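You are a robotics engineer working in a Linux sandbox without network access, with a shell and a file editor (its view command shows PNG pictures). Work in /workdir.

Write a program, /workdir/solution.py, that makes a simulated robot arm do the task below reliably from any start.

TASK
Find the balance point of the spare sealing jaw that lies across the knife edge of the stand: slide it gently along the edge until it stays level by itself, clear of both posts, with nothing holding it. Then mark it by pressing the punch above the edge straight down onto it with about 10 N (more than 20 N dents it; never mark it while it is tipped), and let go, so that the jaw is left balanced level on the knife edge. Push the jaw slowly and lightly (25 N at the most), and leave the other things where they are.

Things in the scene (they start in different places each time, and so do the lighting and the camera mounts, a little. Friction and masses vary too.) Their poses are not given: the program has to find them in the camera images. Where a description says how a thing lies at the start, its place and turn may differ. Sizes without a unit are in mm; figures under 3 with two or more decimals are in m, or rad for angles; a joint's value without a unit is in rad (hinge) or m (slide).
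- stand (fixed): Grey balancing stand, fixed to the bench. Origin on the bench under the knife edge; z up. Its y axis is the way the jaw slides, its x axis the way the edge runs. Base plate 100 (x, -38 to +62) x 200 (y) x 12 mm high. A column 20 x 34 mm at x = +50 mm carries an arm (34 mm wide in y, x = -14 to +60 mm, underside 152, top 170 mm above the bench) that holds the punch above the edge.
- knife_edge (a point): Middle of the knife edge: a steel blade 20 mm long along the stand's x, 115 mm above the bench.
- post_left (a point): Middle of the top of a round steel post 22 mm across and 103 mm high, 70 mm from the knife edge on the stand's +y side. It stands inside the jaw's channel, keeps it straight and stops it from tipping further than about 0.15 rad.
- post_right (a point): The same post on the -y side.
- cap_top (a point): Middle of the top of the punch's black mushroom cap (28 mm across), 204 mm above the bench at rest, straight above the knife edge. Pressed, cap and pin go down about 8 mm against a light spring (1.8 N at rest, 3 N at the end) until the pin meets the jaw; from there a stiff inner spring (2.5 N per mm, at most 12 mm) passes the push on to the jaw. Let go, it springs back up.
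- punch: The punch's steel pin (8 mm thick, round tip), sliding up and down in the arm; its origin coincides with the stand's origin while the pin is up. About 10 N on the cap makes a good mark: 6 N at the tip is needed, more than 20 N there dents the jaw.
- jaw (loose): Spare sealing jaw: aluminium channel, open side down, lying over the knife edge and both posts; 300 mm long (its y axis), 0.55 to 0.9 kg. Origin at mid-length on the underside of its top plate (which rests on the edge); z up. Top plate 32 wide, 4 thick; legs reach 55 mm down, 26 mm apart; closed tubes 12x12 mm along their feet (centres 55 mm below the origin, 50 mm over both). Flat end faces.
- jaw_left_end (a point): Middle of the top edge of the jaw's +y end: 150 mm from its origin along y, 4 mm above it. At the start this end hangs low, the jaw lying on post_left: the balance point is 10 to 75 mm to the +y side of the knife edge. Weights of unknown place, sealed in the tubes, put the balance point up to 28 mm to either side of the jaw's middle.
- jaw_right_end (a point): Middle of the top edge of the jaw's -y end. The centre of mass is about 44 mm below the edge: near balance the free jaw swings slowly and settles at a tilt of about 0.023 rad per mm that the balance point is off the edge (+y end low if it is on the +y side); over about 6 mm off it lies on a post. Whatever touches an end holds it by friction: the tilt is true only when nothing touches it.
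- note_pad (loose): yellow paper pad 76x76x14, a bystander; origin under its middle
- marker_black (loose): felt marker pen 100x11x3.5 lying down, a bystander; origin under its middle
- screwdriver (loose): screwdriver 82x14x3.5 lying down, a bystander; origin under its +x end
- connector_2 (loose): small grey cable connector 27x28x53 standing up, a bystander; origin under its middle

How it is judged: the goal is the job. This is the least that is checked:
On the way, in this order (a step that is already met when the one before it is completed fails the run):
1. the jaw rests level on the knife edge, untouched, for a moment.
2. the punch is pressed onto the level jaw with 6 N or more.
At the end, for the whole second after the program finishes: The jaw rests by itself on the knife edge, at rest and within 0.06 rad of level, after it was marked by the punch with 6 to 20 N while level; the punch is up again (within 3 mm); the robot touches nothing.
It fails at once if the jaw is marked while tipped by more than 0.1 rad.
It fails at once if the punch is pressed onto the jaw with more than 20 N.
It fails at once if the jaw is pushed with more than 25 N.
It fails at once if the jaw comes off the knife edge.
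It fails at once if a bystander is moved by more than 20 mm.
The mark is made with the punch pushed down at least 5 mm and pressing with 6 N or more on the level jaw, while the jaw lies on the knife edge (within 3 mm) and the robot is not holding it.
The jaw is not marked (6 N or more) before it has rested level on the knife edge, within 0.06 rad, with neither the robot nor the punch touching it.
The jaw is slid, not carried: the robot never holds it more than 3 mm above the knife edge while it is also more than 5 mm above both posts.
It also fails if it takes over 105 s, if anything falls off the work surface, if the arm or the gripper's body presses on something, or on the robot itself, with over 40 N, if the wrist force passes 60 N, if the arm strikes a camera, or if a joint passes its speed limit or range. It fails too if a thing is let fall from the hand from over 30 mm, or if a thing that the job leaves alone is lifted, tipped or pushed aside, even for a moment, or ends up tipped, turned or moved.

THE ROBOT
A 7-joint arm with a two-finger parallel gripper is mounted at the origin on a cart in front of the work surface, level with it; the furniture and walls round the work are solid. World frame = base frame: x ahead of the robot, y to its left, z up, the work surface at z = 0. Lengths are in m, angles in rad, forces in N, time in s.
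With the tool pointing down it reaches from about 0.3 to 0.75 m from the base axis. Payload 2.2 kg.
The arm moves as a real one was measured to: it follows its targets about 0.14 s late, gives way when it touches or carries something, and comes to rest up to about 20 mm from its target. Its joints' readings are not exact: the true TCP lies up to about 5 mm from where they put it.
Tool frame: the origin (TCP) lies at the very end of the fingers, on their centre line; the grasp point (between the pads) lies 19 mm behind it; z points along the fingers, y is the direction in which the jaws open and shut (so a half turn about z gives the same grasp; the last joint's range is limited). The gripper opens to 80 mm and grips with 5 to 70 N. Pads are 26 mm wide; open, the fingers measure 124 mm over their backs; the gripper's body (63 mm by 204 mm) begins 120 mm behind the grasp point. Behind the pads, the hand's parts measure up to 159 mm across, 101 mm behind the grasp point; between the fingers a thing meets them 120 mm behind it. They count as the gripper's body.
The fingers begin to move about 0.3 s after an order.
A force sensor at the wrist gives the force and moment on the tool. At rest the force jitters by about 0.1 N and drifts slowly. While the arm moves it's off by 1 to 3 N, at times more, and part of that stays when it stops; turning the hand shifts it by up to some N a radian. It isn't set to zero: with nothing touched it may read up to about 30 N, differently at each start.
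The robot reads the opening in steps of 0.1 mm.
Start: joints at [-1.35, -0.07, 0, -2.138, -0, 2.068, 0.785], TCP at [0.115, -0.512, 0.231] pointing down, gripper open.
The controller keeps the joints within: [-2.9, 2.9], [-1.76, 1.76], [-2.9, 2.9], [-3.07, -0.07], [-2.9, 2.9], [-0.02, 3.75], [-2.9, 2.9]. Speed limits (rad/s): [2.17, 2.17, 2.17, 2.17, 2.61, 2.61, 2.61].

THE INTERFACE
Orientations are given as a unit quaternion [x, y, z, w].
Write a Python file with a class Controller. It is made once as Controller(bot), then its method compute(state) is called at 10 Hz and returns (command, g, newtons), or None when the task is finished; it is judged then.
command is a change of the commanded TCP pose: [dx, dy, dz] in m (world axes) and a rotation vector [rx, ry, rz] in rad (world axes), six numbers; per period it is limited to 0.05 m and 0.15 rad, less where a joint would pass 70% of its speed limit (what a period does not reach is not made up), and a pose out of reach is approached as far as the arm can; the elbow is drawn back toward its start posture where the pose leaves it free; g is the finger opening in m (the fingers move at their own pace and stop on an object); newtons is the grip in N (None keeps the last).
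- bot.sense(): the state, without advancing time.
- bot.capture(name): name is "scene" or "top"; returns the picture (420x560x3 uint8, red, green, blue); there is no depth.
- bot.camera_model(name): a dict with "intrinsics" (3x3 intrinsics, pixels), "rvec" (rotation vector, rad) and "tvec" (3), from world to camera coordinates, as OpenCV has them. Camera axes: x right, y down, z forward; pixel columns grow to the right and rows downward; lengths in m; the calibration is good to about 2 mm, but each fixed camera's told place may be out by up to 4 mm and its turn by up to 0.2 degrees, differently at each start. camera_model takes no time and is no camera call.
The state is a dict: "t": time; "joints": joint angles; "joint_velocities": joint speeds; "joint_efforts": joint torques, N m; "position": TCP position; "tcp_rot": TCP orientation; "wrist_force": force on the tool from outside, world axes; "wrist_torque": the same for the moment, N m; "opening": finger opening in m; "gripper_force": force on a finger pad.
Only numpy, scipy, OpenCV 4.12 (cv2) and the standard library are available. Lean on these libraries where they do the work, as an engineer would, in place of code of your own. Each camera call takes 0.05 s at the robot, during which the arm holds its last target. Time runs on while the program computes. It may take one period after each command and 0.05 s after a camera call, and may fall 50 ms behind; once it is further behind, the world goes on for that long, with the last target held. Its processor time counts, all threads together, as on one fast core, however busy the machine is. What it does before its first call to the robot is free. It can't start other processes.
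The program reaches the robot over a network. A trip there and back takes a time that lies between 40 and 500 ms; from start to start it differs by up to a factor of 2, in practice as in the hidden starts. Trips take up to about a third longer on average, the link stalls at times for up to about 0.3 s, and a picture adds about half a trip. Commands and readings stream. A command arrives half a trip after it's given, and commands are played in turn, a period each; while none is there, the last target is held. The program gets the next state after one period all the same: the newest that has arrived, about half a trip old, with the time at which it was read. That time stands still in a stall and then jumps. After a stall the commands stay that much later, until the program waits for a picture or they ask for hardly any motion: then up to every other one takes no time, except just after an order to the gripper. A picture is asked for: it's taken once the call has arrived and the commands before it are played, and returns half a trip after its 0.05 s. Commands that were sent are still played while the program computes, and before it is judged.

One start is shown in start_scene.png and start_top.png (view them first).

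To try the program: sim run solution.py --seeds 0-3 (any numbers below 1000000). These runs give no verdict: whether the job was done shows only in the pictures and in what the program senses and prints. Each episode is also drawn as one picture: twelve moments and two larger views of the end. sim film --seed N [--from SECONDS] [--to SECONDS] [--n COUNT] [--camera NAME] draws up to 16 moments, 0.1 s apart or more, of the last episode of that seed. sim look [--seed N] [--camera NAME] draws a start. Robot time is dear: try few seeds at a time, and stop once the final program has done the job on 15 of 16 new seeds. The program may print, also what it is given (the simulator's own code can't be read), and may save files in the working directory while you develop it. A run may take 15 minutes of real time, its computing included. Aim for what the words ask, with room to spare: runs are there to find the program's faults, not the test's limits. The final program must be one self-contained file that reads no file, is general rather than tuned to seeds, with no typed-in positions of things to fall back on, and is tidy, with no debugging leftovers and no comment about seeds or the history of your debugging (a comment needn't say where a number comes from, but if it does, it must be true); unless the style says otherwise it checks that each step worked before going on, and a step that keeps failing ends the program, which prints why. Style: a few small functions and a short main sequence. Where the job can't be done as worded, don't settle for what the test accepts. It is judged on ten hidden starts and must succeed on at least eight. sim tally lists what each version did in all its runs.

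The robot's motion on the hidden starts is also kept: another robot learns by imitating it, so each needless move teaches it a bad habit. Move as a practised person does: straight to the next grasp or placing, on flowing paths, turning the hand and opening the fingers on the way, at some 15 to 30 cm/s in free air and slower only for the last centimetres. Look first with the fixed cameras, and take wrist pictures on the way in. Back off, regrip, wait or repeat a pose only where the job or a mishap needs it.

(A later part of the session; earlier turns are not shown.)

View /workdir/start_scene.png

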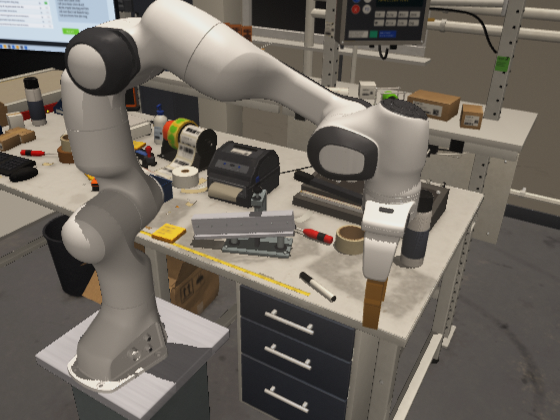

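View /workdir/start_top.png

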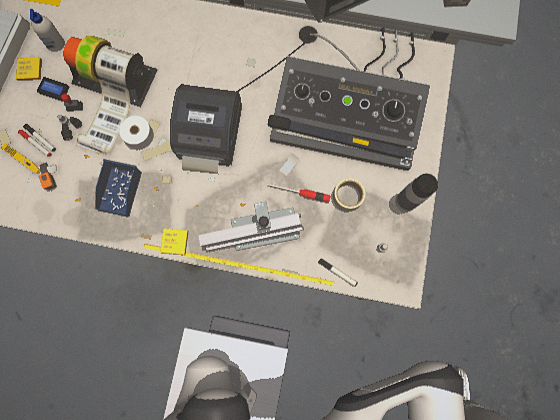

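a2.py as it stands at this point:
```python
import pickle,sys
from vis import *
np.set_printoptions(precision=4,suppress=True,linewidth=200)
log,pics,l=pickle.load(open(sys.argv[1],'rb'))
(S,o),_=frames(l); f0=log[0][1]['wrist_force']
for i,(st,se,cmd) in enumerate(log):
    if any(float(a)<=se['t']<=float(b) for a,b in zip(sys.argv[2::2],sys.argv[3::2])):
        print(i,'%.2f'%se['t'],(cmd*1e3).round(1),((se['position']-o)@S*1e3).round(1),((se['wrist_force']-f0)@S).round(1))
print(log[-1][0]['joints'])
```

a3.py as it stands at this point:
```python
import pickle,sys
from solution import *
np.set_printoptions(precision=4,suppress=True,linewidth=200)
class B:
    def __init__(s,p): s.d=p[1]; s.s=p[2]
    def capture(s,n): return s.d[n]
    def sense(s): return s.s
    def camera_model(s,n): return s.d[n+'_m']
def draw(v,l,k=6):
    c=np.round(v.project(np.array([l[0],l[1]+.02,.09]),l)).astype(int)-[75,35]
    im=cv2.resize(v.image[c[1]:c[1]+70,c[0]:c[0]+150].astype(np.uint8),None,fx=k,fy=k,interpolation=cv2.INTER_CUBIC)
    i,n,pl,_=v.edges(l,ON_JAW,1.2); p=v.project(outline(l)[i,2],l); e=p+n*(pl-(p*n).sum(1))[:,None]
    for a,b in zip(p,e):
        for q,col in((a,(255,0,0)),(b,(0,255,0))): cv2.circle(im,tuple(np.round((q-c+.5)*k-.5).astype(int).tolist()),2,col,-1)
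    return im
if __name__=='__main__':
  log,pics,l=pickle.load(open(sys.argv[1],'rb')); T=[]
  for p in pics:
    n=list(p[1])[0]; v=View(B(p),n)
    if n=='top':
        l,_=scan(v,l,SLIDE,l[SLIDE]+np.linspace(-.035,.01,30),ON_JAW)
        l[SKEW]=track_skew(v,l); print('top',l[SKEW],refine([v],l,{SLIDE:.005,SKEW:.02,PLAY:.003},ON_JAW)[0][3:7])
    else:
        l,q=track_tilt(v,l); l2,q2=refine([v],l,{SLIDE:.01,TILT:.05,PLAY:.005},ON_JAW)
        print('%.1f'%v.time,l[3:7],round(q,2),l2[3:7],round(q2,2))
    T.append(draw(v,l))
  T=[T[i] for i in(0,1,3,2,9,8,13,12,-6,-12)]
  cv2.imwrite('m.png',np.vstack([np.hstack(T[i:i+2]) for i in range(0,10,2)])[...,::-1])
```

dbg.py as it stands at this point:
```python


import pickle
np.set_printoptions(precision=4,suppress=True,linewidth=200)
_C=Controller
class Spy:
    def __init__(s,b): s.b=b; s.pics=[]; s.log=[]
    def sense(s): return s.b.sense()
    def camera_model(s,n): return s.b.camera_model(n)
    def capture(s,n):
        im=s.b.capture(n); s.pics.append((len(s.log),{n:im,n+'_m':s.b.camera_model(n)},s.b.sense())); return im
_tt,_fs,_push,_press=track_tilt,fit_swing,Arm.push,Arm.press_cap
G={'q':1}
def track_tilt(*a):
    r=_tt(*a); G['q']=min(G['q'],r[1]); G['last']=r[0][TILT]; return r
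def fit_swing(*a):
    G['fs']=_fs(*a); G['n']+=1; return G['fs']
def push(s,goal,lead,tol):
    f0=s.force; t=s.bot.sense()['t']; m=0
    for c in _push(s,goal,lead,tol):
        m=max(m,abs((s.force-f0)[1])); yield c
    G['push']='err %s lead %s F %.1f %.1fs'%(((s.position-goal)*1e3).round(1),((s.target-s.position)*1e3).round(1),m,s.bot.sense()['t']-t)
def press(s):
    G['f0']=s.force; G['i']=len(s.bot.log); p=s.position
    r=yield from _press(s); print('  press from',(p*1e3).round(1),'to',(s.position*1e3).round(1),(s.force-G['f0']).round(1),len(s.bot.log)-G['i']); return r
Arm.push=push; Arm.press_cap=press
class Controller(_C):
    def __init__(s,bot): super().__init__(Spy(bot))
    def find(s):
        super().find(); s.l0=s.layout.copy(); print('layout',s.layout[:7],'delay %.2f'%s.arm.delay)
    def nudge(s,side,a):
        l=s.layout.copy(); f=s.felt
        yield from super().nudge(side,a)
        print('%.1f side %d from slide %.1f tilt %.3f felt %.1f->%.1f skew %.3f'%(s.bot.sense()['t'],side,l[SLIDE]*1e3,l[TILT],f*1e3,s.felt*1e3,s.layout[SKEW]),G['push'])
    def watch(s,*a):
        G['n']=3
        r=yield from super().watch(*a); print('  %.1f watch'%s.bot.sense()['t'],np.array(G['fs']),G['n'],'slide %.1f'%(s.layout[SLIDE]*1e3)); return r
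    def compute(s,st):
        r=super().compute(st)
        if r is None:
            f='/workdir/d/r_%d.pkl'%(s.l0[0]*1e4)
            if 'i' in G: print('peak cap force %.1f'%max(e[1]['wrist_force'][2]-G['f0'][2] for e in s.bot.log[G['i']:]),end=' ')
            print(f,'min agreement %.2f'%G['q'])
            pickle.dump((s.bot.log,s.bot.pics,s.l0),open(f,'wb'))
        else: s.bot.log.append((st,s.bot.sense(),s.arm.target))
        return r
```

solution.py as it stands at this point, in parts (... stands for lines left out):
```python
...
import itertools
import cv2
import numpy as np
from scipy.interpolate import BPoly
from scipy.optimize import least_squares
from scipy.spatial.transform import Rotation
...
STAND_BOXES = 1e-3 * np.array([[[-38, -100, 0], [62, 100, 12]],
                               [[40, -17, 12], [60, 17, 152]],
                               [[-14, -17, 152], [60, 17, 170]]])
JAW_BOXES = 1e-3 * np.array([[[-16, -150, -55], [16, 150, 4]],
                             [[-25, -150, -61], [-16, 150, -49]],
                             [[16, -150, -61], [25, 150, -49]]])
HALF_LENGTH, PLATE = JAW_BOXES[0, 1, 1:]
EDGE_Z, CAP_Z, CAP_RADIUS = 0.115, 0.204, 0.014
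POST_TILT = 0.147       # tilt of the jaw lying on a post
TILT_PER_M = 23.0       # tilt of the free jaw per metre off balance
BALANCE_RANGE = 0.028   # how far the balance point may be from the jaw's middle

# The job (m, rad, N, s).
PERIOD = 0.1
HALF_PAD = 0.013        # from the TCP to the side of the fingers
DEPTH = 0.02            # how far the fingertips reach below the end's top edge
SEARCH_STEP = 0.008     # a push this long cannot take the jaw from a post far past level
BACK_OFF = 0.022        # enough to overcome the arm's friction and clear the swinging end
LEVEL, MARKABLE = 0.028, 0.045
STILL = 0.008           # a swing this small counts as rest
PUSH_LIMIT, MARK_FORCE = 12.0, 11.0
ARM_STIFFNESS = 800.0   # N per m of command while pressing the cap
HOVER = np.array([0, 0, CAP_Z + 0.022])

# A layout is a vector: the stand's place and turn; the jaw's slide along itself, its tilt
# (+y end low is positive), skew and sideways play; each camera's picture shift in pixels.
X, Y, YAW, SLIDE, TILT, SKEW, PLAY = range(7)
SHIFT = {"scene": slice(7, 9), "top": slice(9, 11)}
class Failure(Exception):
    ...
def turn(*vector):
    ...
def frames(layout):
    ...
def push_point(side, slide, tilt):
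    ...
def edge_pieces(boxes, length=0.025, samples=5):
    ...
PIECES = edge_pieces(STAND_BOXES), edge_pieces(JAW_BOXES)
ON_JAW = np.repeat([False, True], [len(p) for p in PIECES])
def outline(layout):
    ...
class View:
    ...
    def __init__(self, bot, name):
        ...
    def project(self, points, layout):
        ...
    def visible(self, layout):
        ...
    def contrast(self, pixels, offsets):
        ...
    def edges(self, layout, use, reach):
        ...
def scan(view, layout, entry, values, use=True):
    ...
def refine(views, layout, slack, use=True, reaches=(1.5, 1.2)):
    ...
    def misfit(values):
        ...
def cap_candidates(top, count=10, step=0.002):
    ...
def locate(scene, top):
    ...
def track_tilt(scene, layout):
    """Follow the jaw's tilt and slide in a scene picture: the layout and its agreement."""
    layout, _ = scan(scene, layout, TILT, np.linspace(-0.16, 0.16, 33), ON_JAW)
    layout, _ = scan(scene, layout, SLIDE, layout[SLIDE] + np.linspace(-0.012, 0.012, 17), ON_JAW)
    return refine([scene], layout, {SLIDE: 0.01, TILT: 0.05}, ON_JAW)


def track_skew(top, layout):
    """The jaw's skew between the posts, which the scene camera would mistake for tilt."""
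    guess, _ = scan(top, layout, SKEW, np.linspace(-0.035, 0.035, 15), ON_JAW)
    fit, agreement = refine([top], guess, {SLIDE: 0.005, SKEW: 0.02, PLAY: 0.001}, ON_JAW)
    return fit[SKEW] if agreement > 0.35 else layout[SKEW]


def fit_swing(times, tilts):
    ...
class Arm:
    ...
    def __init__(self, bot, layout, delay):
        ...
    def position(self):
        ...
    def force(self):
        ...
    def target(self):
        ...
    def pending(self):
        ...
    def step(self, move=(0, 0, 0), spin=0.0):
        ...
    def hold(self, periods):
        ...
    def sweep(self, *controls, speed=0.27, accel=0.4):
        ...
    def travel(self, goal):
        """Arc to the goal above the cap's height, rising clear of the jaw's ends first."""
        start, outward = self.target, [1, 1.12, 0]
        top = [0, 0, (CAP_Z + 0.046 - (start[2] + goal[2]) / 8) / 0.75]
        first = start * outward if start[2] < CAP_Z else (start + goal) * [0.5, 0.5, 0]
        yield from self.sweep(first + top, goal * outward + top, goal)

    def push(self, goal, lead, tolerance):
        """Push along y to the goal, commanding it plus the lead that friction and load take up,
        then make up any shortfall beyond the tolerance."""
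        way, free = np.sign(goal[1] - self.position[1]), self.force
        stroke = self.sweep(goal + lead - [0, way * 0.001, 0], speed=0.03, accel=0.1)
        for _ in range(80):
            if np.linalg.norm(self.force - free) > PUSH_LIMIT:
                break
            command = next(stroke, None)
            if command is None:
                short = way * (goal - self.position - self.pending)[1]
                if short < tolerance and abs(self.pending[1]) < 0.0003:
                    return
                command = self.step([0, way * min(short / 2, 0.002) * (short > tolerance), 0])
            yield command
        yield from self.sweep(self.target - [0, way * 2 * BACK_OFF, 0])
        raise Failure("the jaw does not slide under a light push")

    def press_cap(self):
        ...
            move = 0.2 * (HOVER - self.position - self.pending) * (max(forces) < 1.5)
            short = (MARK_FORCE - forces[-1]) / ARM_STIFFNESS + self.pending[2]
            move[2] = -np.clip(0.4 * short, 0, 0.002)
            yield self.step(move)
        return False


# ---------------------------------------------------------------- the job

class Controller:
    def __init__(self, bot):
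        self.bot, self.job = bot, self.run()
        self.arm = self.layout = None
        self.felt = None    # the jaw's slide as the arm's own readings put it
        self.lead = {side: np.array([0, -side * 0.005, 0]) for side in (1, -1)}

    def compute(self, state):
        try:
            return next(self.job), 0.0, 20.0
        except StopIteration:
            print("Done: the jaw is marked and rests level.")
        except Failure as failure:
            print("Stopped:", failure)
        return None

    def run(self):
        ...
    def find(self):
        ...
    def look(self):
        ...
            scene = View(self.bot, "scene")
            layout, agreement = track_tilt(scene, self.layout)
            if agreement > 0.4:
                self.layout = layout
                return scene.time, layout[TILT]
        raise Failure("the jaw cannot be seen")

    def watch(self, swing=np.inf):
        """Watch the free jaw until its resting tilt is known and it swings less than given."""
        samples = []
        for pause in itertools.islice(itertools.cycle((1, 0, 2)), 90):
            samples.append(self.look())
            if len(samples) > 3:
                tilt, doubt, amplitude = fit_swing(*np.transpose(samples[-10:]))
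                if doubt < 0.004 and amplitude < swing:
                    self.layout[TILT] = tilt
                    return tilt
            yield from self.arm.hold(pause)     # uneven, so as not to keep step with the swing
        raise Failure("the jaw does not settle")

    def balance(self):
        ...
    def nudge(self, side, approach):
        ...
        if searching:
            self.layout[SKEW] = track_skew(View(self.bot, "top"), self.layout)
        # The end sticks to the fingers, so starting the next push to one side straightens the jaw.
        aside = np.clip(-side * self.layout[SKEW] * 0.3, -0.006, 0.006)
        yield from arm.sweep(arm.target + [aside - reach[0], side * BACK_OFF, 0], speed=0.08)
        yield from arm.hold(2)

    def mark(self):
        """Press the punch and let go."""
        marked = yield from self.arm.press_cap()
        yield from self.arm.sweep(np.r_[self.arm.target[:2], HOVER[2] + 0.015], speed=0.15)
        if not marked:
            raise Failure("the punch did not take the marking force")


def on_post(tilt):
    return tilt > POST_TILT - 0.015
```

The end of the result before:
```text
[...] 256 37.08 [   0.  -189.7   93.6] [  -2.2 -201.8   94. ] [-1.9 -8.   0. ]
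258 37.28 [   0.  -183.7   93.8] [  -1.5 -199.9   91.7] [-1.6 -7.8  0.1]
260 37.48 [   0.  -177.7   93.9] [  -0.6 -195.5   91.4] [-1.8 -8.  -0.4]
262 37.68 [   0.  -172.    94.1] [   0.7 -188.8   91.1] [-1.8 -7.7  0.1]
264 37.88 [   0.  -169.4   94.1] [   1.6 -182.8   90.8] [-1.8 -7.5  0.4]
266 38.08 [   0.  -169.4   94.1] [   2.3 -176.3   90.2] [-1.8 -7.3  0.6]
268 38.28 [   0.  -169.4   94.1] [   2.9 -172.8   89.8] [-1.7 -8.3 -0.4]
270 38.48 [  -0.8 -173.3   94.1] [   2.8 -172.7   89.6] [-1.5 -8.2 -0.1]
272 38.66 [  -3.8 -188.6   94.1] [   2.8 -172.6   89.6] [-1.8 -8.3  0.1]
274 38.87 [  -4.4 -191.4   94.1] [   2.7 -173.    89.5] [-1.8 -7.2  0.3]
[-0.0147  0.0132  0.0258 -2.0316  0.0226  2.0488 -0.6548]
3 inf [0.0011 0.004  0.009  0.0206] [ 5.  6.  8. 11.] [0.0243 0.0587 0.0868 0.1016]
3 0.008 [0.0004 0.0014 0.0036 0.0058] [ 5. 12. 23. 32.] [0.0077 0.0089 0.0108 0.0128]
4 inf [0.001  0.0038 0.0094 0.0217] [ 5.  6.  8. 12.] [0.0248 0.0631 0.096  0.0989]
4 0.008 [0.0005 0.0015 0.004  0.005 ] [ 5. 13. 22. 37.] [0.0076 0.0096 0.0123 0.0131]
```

```bash
cd /workdir; python3 - <<'E'
s=open('solution.py').read()
def R(a,b):
    global s
    assert s.count(a)==1,a
    s=s.replace(a,b)
R("{SLIDE: 0.01, TILT: 0.05}","{SLIDE: 0.01, TILT: 0.05, PLAY: 0.003}")
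R("{SLIDE: 0.005, SKEW: 0.02, PLAY: 0.001}","{SLIDE: 0.005, SKEW: 0.02, PLAY: 0.003}")
R("SEARCH_STEP = 0.008     #","ON_POST = 0.138         # a larger measured tilt means that the jaw lies on a post\nSEARCH_STEP = 0.0076    #")
R("LEVEL, MARKABLE = 0.028, 0.045","LEVEL = 0.032           # a smaller tilt needs no further nudge\nMARKABLE = 0.045        # the most tilt allowed just before and after marking")
R("PUSH_LIMIT, MARK_FORCE = 12.0, 11.0","PUSH_LIMIT, MARK_FORCE = 12.0, 10.0")
a=s.index("    def push(self"); b=s.index("# ---------------------------------------------------------------- the job")
s=s[:a]+'''    def guarded(self, side, free, moves):
        """Make the moves, but back off from the end if it takes more than a light push."""
        while np.linalg.norm(self.force - free) < PUSH_LIMIT:
            command = next(moves, None)
            if command is None:
                return
            yield command
        yield from self.sweep(self.target + [0, side * 2 * BACK_OFF, 0])
        raise Failure("the jaw does not slide under a light push")

    def finish_push(self, side, goal, tolerance):
        """Let the arm catch up with its target, and make up any shortfall beyond the tolerance."""
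        for _ in range(50):
            short = side * (self.position + self.pending - goal)[1]
            if short < tolerance and abs(self.pending[1]) < 0.0003:
                return
            yield self.step([0, -side * min(short / 2, 0.002) * (short > tolerance), 0])

    def press_cap(self):
        """Press down, slowing by the force that the pending motion will add.
        Returns whether the marking force was reached at the depth where the pin meets the jaw."""
        free = []
        for _ in range(4):
            free.append(self.force[2])
            yield self.step([0, 0, -0.0025])
        forces = [0.0]
        while self.target[2] > CAP_Z - 0.06 and len(forces) < 120:
            forces.append(self.force[2] - np.mean(free))
            if min(forces[-2:]) > MARK_FORCE:
                return abs(self.position[2] - MARK_Z) < 0.009
            move = 0.2 * (HOVER - self.position - self.pending) * (max(forces) < 1.5)
            short = (1.25 * MARK_FORCE - forces[-1]) / ARM_STIFFNESS + self.pending[2]
            move[2] = -np.clip(0.6 * short, 0, 0.0025)
            yield self.step(move)
        return False


'''+s[b:]
R("POST_TILT = 0.147 ","MARK_Z = CAP_Z - 0.011  # top of the cap under the marking force\nPOST_TILT = 0.147 ")
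a=s.index("    def watch(self"); b=s.index("    def mark(self")
s=s[:a]+'''    def watch(self, swing, pushed_side=0):
        """Watch the free jaw until its resting tilt is known and it swings less than given.
        One picture is enough if the end just pushed has stayed down on its post."""
        samples = [self.look()]
        if pushed_side * self.layout[TILT] > ON_POST:
            return self.layout[TILT]
        for pause in (1, 0, 2) * 25:    # uneven, so as not to keep step with the swing
            yield from self.arm.hold(pause)
            samples.append(self.look())
            tilt, doubt, amplitude = fit_swing(*np.transpose(samples[-10:]))
            if len(samples) > 2 and doubt < 0.004 and amplitude < swing:
                self.layout[TILT] = tilt
                return tilt
        raise Failure("the jaw does not settle")

    def balance(self):
        """Nudge the low end until the free jaw swings about level."""
        side = 0
        for _ in range(16):
            if side * self.layout[TILT] <= 0:
                side = 1 if self.layout[TILT] > 0 else -1
                yield from self.arm.travel(push_point(side, self.felt + side * 0.025, self.layout[TILT]))
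            yield from self.nudge(side)
            if abs((yield from self.watch(np.inf, side))) < LEVEL:
                return
            if abs(self.layout[SLIDE] - self.felt) > 0.02:
                raise Failure("the jaw does not follow the fingers")
        raise Failure("no balance point was found")

    def nudge(self, side):
        """Push one end toward the balance point and back off. On a post the jaw does not show
        how far that is; off it, its tilt does, and the push is aimed short and then made up."""
        arm, free, (slide, tilt) = self.arm, self.arm.force, self.layout[[SLIDE, TILT]]
        searching = abs(tilt) > ON_POST
        if searching:
            distance, margin, tolerance = max(SEARCH_STEP, side * slide - BALANCE_RANGE), 0, 0.003
        else:
            distance, margin, tolerance = abs(tilt) / TILT_PER_M, 0.001, 0.0006
        goal = push_point(side, self.felt - side * distance, tilt)
        stroke = arm.sweep(goal + self.lead[side] + [0, side * margin, 0], speed=0.03, accel=0.1)
        yield from arm.guarded(side, free, stroke)
        self.layout[SLIDE] -= side * distance
        if searching:
            self.layout[SKEW] = track_skew(View(self.bot, "top"), self.layout)
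        yield from arm.guarded(side, free, arm.finish_push(side, goal, tolerance))
        reach = arm.position
        self.lead[side] = arm.target - reach
        self.felt += (reach - goal)[1] - side * distance
        # The end sticks to the fingers, so starting the next push to one side straightens the jaw.
        aside = np.clip(-side * self.layout[SKEW] * 0.3, -0.006, 0.006)
        yield from arm.sweep(arm.target + [aside - reach[0], side * BACK_OFF, 0], speed=0.08)
        yield from arm.hold(2)

'''+s[b:]
s=s[:s.index("\n\ndef on_post")]
R("        self.felt = None    # the jaw's slide as the arm's own readings put it\n","        self.felt = None    # the jaw's slide as the arm's own readings put it\n        # How far the target runs ahead of the hand in a push at each end, learnt from the last one.\n")
open('solution.py','w').write(s)

d=open('dbg.py').read()
d=d.replace("Arm.push,","Arm.finish_push,").replace("Arm.push=","Arm.finish_push=").replace("s,goal,lead,tol","s,side,goal,tol").replace("side,a)","side)")
d=d.replace("m=max(m,abs((s.force-f0)[1]))","m=max(m,abs((s.force-G['fr'])[1]))").replace("f=s.felt\n","f=s.felt; G['fr']=s.arm.force\n")
d=d.replace("G['n']=3\n","G['n']=1; G['fs']=0\n").replace("*a); print('  %.1f watch'","*a)\n        if G['n']>1: print('  %.1f watch'").replace("; return r\n    def compute","\n        return r\n    def compute")
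open('dbg.py','w').write(d)
E
cat solution.py dbg.py > dev.py; sim run dev.py --seeds 3-6
```

```text
seed 3: ran (40.32 s, 0.32 s of it while the program computed)
  peaks (forces smoothed over 0.04 s; joint_speed as a share of its limit): {'wrist_N': 11.66, 'joint_speed': 0.34}
  printed:
    layout [ 0.4482 -0.089   0.1713  0.0411  0.1507  0.0011  0.0023] delay 0.62
    8.1 side 1 from slide 41.1 tilt 0.151 felt 41.1->30.4 skew -0.020 err [ 0.4  2.4 -5.5] lead [-0.4 -8.9  5.5] F 2.7 0.6s
    11.0 side 1 from slide 28.7 tilt 0.150 felt 30.4->21.6 skew -0.023 err [ 4.3 -1.2 -2.7] lead [-4.7 -7.7  8.3] F 0.0 0.0s
      14.1 watch [0.1201 0.0015 0.0094] 6 slide 19.3
    19.3 side 1 from slide 19.3 tilt 0.120 felt 21.6->16.5 skew -0.023 err [2.4 0.1 0.8] lead [ -7.1 -10.9   7.4] F 3.6 3.4s
      22.5 watch [0.0086 0.0037 0.0736] 6 slide 14.1
      31.4 watch [0.0023 0.0012 0.008 ] 13 slide 14.9
      press from [ -3.3   1.6 224.5] to [ -0.5  -1.9 193.1] [-3.2  1.1 11. ] 39
      38.8 watch [0.002  0.0017 0.0015] 5 slide 15.0
    Done: the jaw is marked and rests level.
    peak cap force 11.2 /workdir/d/r_4481.pkl min agreement 0.66
seed 4: ran (31.7 s, 0.28 s of it while the program computed)
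  peaks (forces smoothed over 0.04 s; joint_speed as a share of its limit): {'wrist_N': 11.62, 'joint_speed': 0.31}
  printed:
    layout [ 0.5378 -0.1284 -0.1068  0.0416  0.1496 -0.0008  0.0013] delay 0.54
    7.4 side 1 from slide 41.6 tilt 0.150 felt 41.6->27.3 skew -0.021 err [ 4.3 -0.7 -8.7] lead [-4.3 -4.3  8.7] F 1.1 0.1s
    10.1 side 1 from slide 27.3 tilt 0.150 felt 27.3->19.9 skew -0.012 err [4.5 0.2 0.7] lead [-8.8 -4.5  7.9] F 2.5 0.2s
    12.7 side 1 from slide 18.5 tilt 0.148 felt 19.9->13.6 skew 0.009 err [-0.8  1.3  0.7] lead [-8.  -5.8  7.3] F 2.4 0.2s
      15.9 watch [0.0069 0.0037 0.0846] 8 slide 14.0
      24.5 watch [0.0079 0.0012 0.007 ] 17 slide 13.9
      press from [ -1.9  -3.6 224.3] to [ -0.5  -1.4 193.5] [-3.3 -0.1 10.8] 34
      30.3 watch [0.008  0.0039 0.0004] 4 slide 13.8
    Done: the jaw is marked and rests level.
    peak cap force 11.2 /workdir/d/r_5377.pkl min agreement 0.81
seed 5: ran (28.67 s, 0.33 s of it while the program computed)
  peaks (forces smoothed over 0.04 s; joint_speed as a share of its limit): {'wrist_N': 11.85, 'joint_speed': 0.34}
  printed:
    layout [ 0.4777 -0.0332  0.0062  0.0391  0.147  -0.0011  0.0014] delay 0.55
    7.4 side 1 from slide 39.1 tilt 0.147 felt 39.1->26.3 skew -0.023 err [ 5.8 -1.7 -7.5] lead [-5.8 -3.3  7.5] F 0.8 0.1s
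      9.5 watch [0.1152 0.0019 0.01  ] 5 slide 30.0
    11.8 side 1 from slide 30.0 tilt 0.115 felt 26.3->21.8 skew -0.023 err [3.8 0.5 0.3] lead [-9.5 -2.8  7.1] F 2.6 0.5s
      14.2 watch [0.022  0.0027 0.0504] 6 slide 21.7
      20.9 watch [0.0227 0.0012 0.0077] 11 slide 20.4
      press from [ -2.    2.3 226.4] to [ -0.3  -0.7 193.2] [-3.9  0.6 10.9] 34
      27.2 watch [0.0238 0.001  0.0001] 5 slide 20.5
    Done: the jaw is marked and rests level.
    peak cap force 11.3 /workdir/d/r_4776.pkl min agreement 0.79
seed 6: ran (37.0 s, 0.28 s of it while the program computed)
  peaks (forces smoothed over 0.04 s; joint_speed as a share of its limit): {'wrist_N': 11.14, 'joint_speed': 0.31}
  printed:
    layout [ 0.5756 -0.127   0.0588  0.0452  0.1469 -0.0004  0.0019] delay 0.52
    7.4 side 1 from slide 45.2 tilt 0.147 felt 45.2->27.1 skew -0.017 err [ 0.6 -0.9 -7.2] lead [-0.6 -4.1  7.2] F 0.0 0.0s
    10.0 side 1 from slide 28.2 tilt 0.147 felt 27.1->18.5 skew -0.032 err [ 5.2 -1.  -2.8] lead [-5.8 -3.1 10. ] F 2.3 0.1s
    12.7 side 1 from slide 19.3 tilt 0.149 felt 18.5->12.5 skew -0.019 err [3.2 1.6 1.3] lead [-9.  -4.7  8.7] F 2.7 0.2s
    15.4 side 1 from slide 13.4 tilt 0.152 felt 12.5->6.5 skew 0.002 err [-0.1  1.6  1.8] lead [-8.8 -6.3  6.9] F 3.3 0.2s
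      18.6 watch [0.0572 0.0029 0.0625] 8 slide 8.3
    20.9 side 1 from slide 8.3 tilt 0.057 felt 6.5->2.6 skew 0.002 err [-1.  -1.4 -0.7] lead [-7.9 -3.9  7.6] F 2.7 0.6s
      23.2 watch [-0.0306  0.0039  0.0533] 6 slide 3.3
      30.1 watch [-0.0291  0.001   0.0073] 13 slide 4.1
      press from [ -5.7  -1.6 222. ] to [  0.5  -1.3 194.5] [-3.2  0.3 10.2] 32
      35.6 watch [-0.0307  0.0032  0.0003] 4 slide 4.3
    Done: the jaw is marked and rests level.
    peak cap force 11.2 /workdir/d/r_5756.pkl min agreement 0.68
seed 3 drawn, picture: /workdir/pics/film_20_3.png
seed 4 drawn, picture: /workdir/pics/film_20_4.png
seed 5 drawn, picture: /workdir/pics/film_20_5.png
seed 6 drawn, picture: /workdir/pics/film_20_6.png
4 run
```

```bash
cd /workdir; python3 - <<'E'
s=open('solution.py').read()
def R(a,b):
    global s
    assert s.count(a)==1,a
    s=s.replace(a,b)
R("np.array([0, -side * 0.005, 0])","np.array([-0.007, -side * 0.004, 0.005])")
R("TILT_PER_M, 0.001, 0.0006","TILT_PER_M, 0.0017, 0.0006")
R("STILL = 0.008 ","STILL = 0.006 ")
open('solution.py','w').write(s)
d=open('dbg.py').read()
d=d.replace("    def watch(","""    def balance(s):
        yield from super().balance()
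        print('  final skew',np.array([track_skew(View(s.bot,'top'),s.layout) for _ in range(4)]),'play %.4f'%s.layout[PLAY])
    def watch(""")
open('dbg2.py','w').write(d)
E
cat solution.py dbg2.py > dev.py; sim run dev.py --seeds 7-10
```

```text
seed 7: ran (53.69 s, 0.31 s of it while the program computed)
  peaks (forces smoothed over 0.04 s; joint_speed as a share of its limit): {'wrist_N': 11.68, 'joint_speed': 0.34}
  printed:
    layout [ 0.5559  0.0098 -0.0209  0.0578  0.1476 -0.0031  0.0013] delay 0.64
    8.8 side 1 from slide 57.8 tilt 0.148 felt 57.8->28.3 skew 0.012 err [-1.3  0.3 -3. ] lead [-5.7 -4.3  8. ] F 3.4 0.1s
    11.7 side 1 from slide 27.5 tilt 0.148 felt 28.3->20.8 skew 0.004 err [ 0.9  0.1 -0. ] lead [-6.5 -4.4  8. ] F 2.7 0.1s
    14.8 side 1 from slide 21.4 tilt 0.146 felt 20.8->15.0 skew 0.010 err [-0.2  1.8  0.8] lead [-6.3 -6.2  7.2] F 2.9 0.1s
    17.7 side 1 from slide 16.8 tilt 0.145 felt 15.0->8.3 skew 0.010 err [-0.6  0.8  0.8] lead [-5.7 -7.1  6.4] F 2.7 0.1s
    20.6 side 1 from slide 9.2 tilt 0.145 felt 8.3->0.8 skew 0.003 err [-0.2  0.1  0.5] lead [-5.6 -7.2  5.9] F 2.9 0.1s
    23.5 side 1 from slide -2.6 tilt 0.144 felt 0.8->-6.8 skew -0.003 err [-0.1 -0.   0.2] lead [-5.4 -7.2  5.7] F 3.2 0.1s
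    26.4 side 1 from slide -5.7 tilt 0.144 felt -6.8->-14.4 skew -0.005 err [-0.1  0.   0.1] lead [-5.4 -7.2  5.6] F 2.5 0.1s
      31.0 watch [-0.0074  0.0038  0.0929] 8 slide -14.0
      final skew [-0.0232  0.0088 -0.0003 -0.0169] play -0.0008
      44.1 watch [-0.0125  0.001   0.0055] 16 slide -14.1
      press from [ -1.8  -2.7 225.3] to [ -0.2  -0.9 193.8] [-3.4 -0.2 10.9] 39
      52.2 watch [-0.0122  0.0017  0.0002] 6 slide -13.9
    Done: the jaw is marked and rests level.
    peak cap force 11.2 /workdir/d/r_5558.pkl min agreement 0.74
seed 8: ran (37.2 s, 0.26 s of it while the program computed)
  peaks (forces smoothed over 0.04 s; joint_speed as a share of its limit): {'wrist_N': 11.92, 'joint_speed': 0.39}
  printed:
    layout [ 0.4371  0.0024  0.2826  0.0442  0.1496 -0.0001  0.002 ] delay 0.57
    8.3 side 1 from slide 44.2 tilt 0.150 felt 44.2->30.1 skew -0.005 err [-0.4  2.1 -3. ] lead [-6.6 -7.7  8. ] F 2.1 0.6s
    11.0 side 1 from slide 28.1 tilt 0.150 felt 30.1->21.8 skew -0.010 err [ 0.2 -0.7  0.1] lead [-6.8 -7.   7.9] F 2.0 0.2s
    14.3 side 1 from slide 19.8 tilt 0.150 felt 21.8->16.6 skew -0.011 err [-0.1  2.4  0.6] lead [ -6.7 -11.3   7.2] F 2.9 0.8s
    17.0 side 1 from slide 14.6 tilt 0.149 felt 16.6->9.0 skew -0.014 err [ 0.7 -0.   0.8] lead [ -7.3 -11.3   6.4] F 2.2 0.1s
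      20.9 watch [0.0398 0.0038 0.0707] 9 slide 7.7
    23.1 side 1 from slide 7.7 tilt 0.040 felt 9.0->7.1 skew -0.014 err [-2.5 -0.1 -0.7] lead [-4.9 -9.4  7.1] F 1.4 0.5s
      24.9 watch [-0.0093  0.0037  0.0004] 4 slide 4.8
      final skew [-0.0126 -0.0124 -0.0127 -0.0128] play 0.0011
      29.9 watch [-0.0133  0.0038  0.0007] 4 slide 5.5
      press from [ -1.3   3.4 225.8] to [ -0.9  -2.  193. ] [-3.4  1.2 10.1] 34
      35.8 watch [-0.013   0.0037  0.0005] 4 slide 5.6
    Done: the jaw is marked and rests level.
    peak cap force 11.3 /workdir/d/r_4370.pkl min agreement 0.76
seed 9: ran (55.45 s, 0.28 s of it while the program computed)
  peaks (forces smoothed over 0.04 s; joint_speed as a share of its limit): {'wrist_N': 11.57, 'joint_speed': 0.34}
  printed:
    layout [ 0.506  -0.1062  0.275   0.059   0.1461  0.0011  0.0021] delay 0.63
    8.1 side 1 from slide 59.0 tilt 0.146 felt 59.0->29.0 skew -0.010 err [-4.4  1.  -4.4] lead [-2.6 -5.   9.4] F 0.0 0.0s
    10.9 side 1 from slide 32.9 tilt 0.148 felt 29.0->23.4 skew -0.008 err [-0.1  2.   0.1] lead [-2.5 -7.   9.3] F 2.4 0.1s
    13.8 side 1 from slide 27.2 tilt 0.148 felt 23.4->18.5 skew -0.007 err [0.7 2.7 0.6] lead [-3.2 -9.7  8.7] F 2.7 0.1s
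    16.7 side 1 from slide 22.5 tilt 0.147 felt 18.5->11.0 skew -0.007 err [0.6 0.  0.7] lead [-3.8 -9.8  8.1] F 2.8 0.1s
    19.6 side 1 from slide 14.9 tilt 0.147 felt 11.0->3.5 skew -0.006 err [0.2 0.1 0.3] lead [-4.  -9.9  7.7] F 3.0 0.1s
    22.4 side 1 from slide 7.8 tilt 0.148 felt 3.5->-4.2 skew -0.004 err [-0.3 -0.   0.1] lead [-3.7 -9.8  7.6] F 2.5 0.1s
    25.3 side 1 from slide 0.8 tilt 0.146 felt -4.2->-11.9 skew -0.002 err [-1.  -0.1 -0.1] lead [-2.7 -9.7  7.7] F 2.7 0.1s
    28.2 side 1 from slide -8.5 tilt 0.147 felt -11.9->-19.5 skew 0.000 err [-0.5 -0.   0.7] lead [-2.2 -9.7  7. ] F 2.4 0.1s
      31.3 watch [0.1143 0.0016 0.0101] 6 slide -14.3
    34.2 side 1 from slide -14.3 tilt 0.114 felt -19.5->-24.2 skew 0.000 err [ 0.6  0.3 -1.3] lead [-2.8 -8.8  8.3] F 2.6 1.2s
      40.4 watch [0.0091 0.003  0.0045] 11 slide -20.6
      final skew [0.0026 0.0023 0.0027 0.0027] play 0.0002
      46.7 watch [0.0089 0.0023 0.0004] 5 slide -19.2
      press from [ -2.4   5.3 222. ] to [  0.8  -0.5 193.9] [-2.7  1.   9.9] 37
      54.0 watch [0.0072 0.0018 0.0003] 5 slide -19.6
    Done: the jaw is marked and rests level.
    peak cap force 11.2 /workdir/d/r_5060.pkl min agreement 0.74
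seed 10: ran (41.08 s, 0.3 s of it while the program computed)
  peaks (forces smoothed over 0.04 s; joint_speed as a share of its limit): {'wrist_N': 11.44, 'joint_speed': 0.32}
  printed:
    layout [ 0.5058 -0.0966 -0.0729  0.0431  0.1469  0.0033  0.0012] delay 0.51
    7.2 side 1 from slide 43.1 tilt 0.147 felt 43.1->26.9 skew 0.002 err [-0.7 -1.1 -3.6] lead [-6.3 -2.9  8.6] F 2.3 0.1s
    9.8 side 1 from slide 28.3 tilt 0.147 felt 26.9->19.3 skew -0.003 err [ 1.6  0.  -0.1] lead [-7.9 -2.9  8.7] F 2.3 0.2s
    12.4 side 1 from slide 20.7 tilt 0.147 felt 19.3->13.4 skew 0.001 err [0.3 1.6 1.2] lead [-8.2 -4.6  7.6] F 2.4 0.2s
    15.0 side 1 from slide 14.9 tilt 0.148 felt 13.4->7.9 skew 0.002 err [-0.4  2.1  0.9] lead [-7.8 -6.7  6.6] F 3.0 0.1s
    17.6 side 1 from slide 9.5 tilt 0.146 felt 7.9->0.4 skew -0.002 err [0.1 0.1 0.7] lead [-7.9 -6.8  6. ] F 3.1 0.2s
    20.2 side 1 from slide 1.4 tilt 0.147 felt 0.4->-7.2 skew -0.005 err [-0.   0.   0.1] lead [-7.9 -6.8  5.8] F 2.8 0.2s
    22.8 side 1 from slide -5.5 tilt 0.148 felt -7.2->-14.8 skew -0.009 err [ 0.2  0.  -0.1] lead [-8.  -6.8  5.9] F 2.7 0.2s
      25.7 watch [0.0527 0.003  0.063 ] 8 slide -13.1
    27.8 side 1 from slide -13.1 tilt 0.053 felt -14.8->-17.4 skew -0.009 err [-0.  -0.4 -1.5] lead [-8.  -4.8  7.3] F 1.6 0.4s
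      29.6 watch [-0.0217  0.0011  0.0051] 5 slide -15.4
      final skew [-0.0075 -0.0072 -0.0076 -0.0075] play -0.0004
      34.0 watch [-0.0235  0.0033  0.0003] 4 slide -14.9
      press from [ -1.6   0.9 224.9] to [ -0.4  -0.6 193.4] [-3.5  0.6 10.7] 34
      39.6 watch [-0.0238  0.0035  0.0008] 4 slide -15.2
    Done: the jaw is marked and rests level.
    peak cap force 11.2 /workdir/d/r_5058.pkl min agreement 0.82
seed 7 drawn, picture: /workdir/pics/film_24_7.png
seed 8 drawn, picture: /workdir/pics/film_24_8.png
seed 9 drawn, picture: /workdir/pics/film_24_9.png
seed 10 drawn, picture: /workdir/pics/film_24_10.png
4 run
```

```bash
cd /workdir; python3 a2.py d/r_4370.pkl 20.8 25 | awk 'NR%2'; python3 a2.py d/r_5060.pkl 32.5 37| awk 'NR%2'; python3 a3.py d/r_5060.pkl | tail -32|cut -c1-50; sim film --seed 8 --from 22 --to 36 --n 8
```

View /workdir/pics/film_24_8.png

```text
141 20.93 [ -3.4 180.7  83.2] [ -0.7 180.1  76.1] [ 4.8  3.9 -0.1]
143 21.13 [ -4.2 176.9  86.2] [ -0.7 180.1  76.1] [ 4.6  3.8 -0.1]
145 21.33 [ -5.1 172.2  89.9] [ -0.7 180.1  76.1] [4.9 3.9 0. ]
147 21.53 [ -6.  167.6  93.6] [ -1.2 180.   76.5] [ 4.4  3.9 -0.2]
149 21.73 [ -6.9 163.1  97.3] [ -1.8 177.8  79.6] [ 4.2  3.8 -0.4]
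151 21.93 [ -7.3 160.7  99.2] [ -2.1 174.5  84.1] [4.4 3.8 0.1]
153 22.13 [ -7.3 160.7  99.2] [ -2.3 171.7  88.3] [ 4.4  5.  -0.4]
155 22.33 [ -7.3 160.7  99.2] [ -2.5 170.8  91.3] [4.7 5.  0.1]
157 22.53 [ -6.2 164.5  99.2] [ -2.5 170.1  92. ] [ 4.6  5.3 -0.2]
159 22.73 [ -1.7 179.7  99.2] [ -2.5 169.9  92. ] [ 4.6  5.1 -0.1]
161 22.93 [ -0.8 182.7  99.2] [ -2.5 169.9  92. ] [4.6 4.6 0. ]
163 23.49 [ -0.8 182.7  99.2] [ -1.  180.7  94. ] [ 4.7  3.6 -0.2]
165 24.41 [ -0.8 182.7  99.2] [ -1.  180.7  94. ] [ 4.5  3.5 -0.1]
215 32.53 [ -2.2 130.2  91.7] [  0.6 142.1  82.3] [-2.9  3.4 -0.7]
217 32.74 [ -2.2 130.2  91.7] [  0.6 140.6  83. ] [-2.8  3.1 -0.2]
219 32.94 [ -2.2 129.6  91.7] [  0.6 139.4  83.2] [-2.8  3.2 -0.5]
221 33.13 [ -2.2 129.6  91.7] [  0.6 139.3  83.2] [-2.8  3.3 -0.3]
223 33.33 [ -2.2 129.6  91.7] [  0.6 139.1  83.3] [-2.7  3.4 -0.2]
225 33.54 [ -2.2 129.6  91.7] [  0.6 138.6  83.3] [-2.7  3.3 -0.1]
227 33.73 [ -2.6 141.6  91.7] [  0.6 138.3  83.4] [-2.7  3.2 -0.2]
229 33.93 [ -2.9 151.6  91.7] [  0.6 138.2  83.4] [-2.6  3.1 -0.1]
231 34.14 [ -2.9 151.6  91.7] [  0.6 138.5  83.4] [-2.9  0.9 -0.1]
233 35.75 [ -2.9 151.6  91.7] [  2.5 149.4  83.3] [-2.6  1.2 -0.6]
235 36.42 [ -2.9 151.6  91.7] [  2.5 149.4  83.3] [-2.8  1.2 -0.3]
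top -0.0004223688525981289 [-0.0407  0.146   0.000
28.6 [-0.0349  0.0927 -0.0004  0.0001] 0.74 [-0.03
29.2 [-0.0246  0.1097 -0.0004  0.0004] 0.84 [-0.02
29.6 [-0.014   0.1323 -0.0004  0.0003] 0.82 [-0.01
30.3 [-0.0142  0.119  -0.0004  0.0003] 0.87 [-0.01
30.9 [-0.0143  0.1095 -0.0004  0.0003] 0.84 [-0.01
31.3 [-0.0143  0.1154 -0.0004  0.0006] 0.88 [-0.01
34.7 [-0.019  -0.0716 -0.0004  0.0001] 0.91 [-0.01
35.3 [-0.0199 -0.0146 -0.0004  0.0001] 0.93 [-0.02
35.8 [-0.0204  0.0454 -0.0004  0.0001] 0.88 [-0.02
36.4 [-0.0197  0.0127 -0.0004  0.0002] 0.85 [-0.01
37.0 [-0.0196  0.0109 -0.0004  0.0002] 0.84 [-0.01
37.5 [-0.0207  0.0115 -0.0004  0.0002] 0.82 [-0.02
38.2 [-0.0205  0.0112 -0.0004  0.0002] 0.82 [-0.02
38.7 [-0.0207  0.0112 -0.0004  0.0002] 0.78 [-0.02
39.2 [-0.0208  0.0112 -0.0004  0.0002] 0.82 [-0.02
39.9 [-0.0207  0.0113 -0.0004  0.0002] 0.82 [-0.02
40.4 [-0.0205  0.011  -0.0004  0.0002] 0.79 [-0.02
top 0.00012866088793288974 [-0.0373  0.011   0.000
top 1.9384808195157976e-05 [-0.0369  0.011  -0.000
top 0.00019012104789806092 [-0.0376  0.011   0.000
top 1.9174589196712232e-05 [-0.0375  0.011  -0.000
44.5 [-0.0234  0.0097  0.      0.0004] 0.79 [-0.02
45.0 [-0.0191  0.0094  0.      0.0004] 0.87 [-0.01
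45.5 [-0.019   0.0093  0.      0.0004] 0.84 [-0.01
46.1 [-0.0191  0.0092  0.      0.0004] 0.84 [-0.01
46.7 [-0.0192  0.0095  0.      0.0004] 0.81 [-0.01
51.7 [-0.0189  0.007   0.      0.0004] 0.76 [-0.01
52.3 [-0.0196  0.007   0.      0.0004] 0.78 [-0.01
52.8 [-0.0196  0.0071  0.      0.0003] 0.75 [-0.01
53.4 [-0.0195  0.0075  0.      0.0003] 0.76 [-0.01
54.0 [-0.0195  0.0071  0.      0.0004] 0.79 [-0.01
picture: /workdir/pics/part_1_8.png
```

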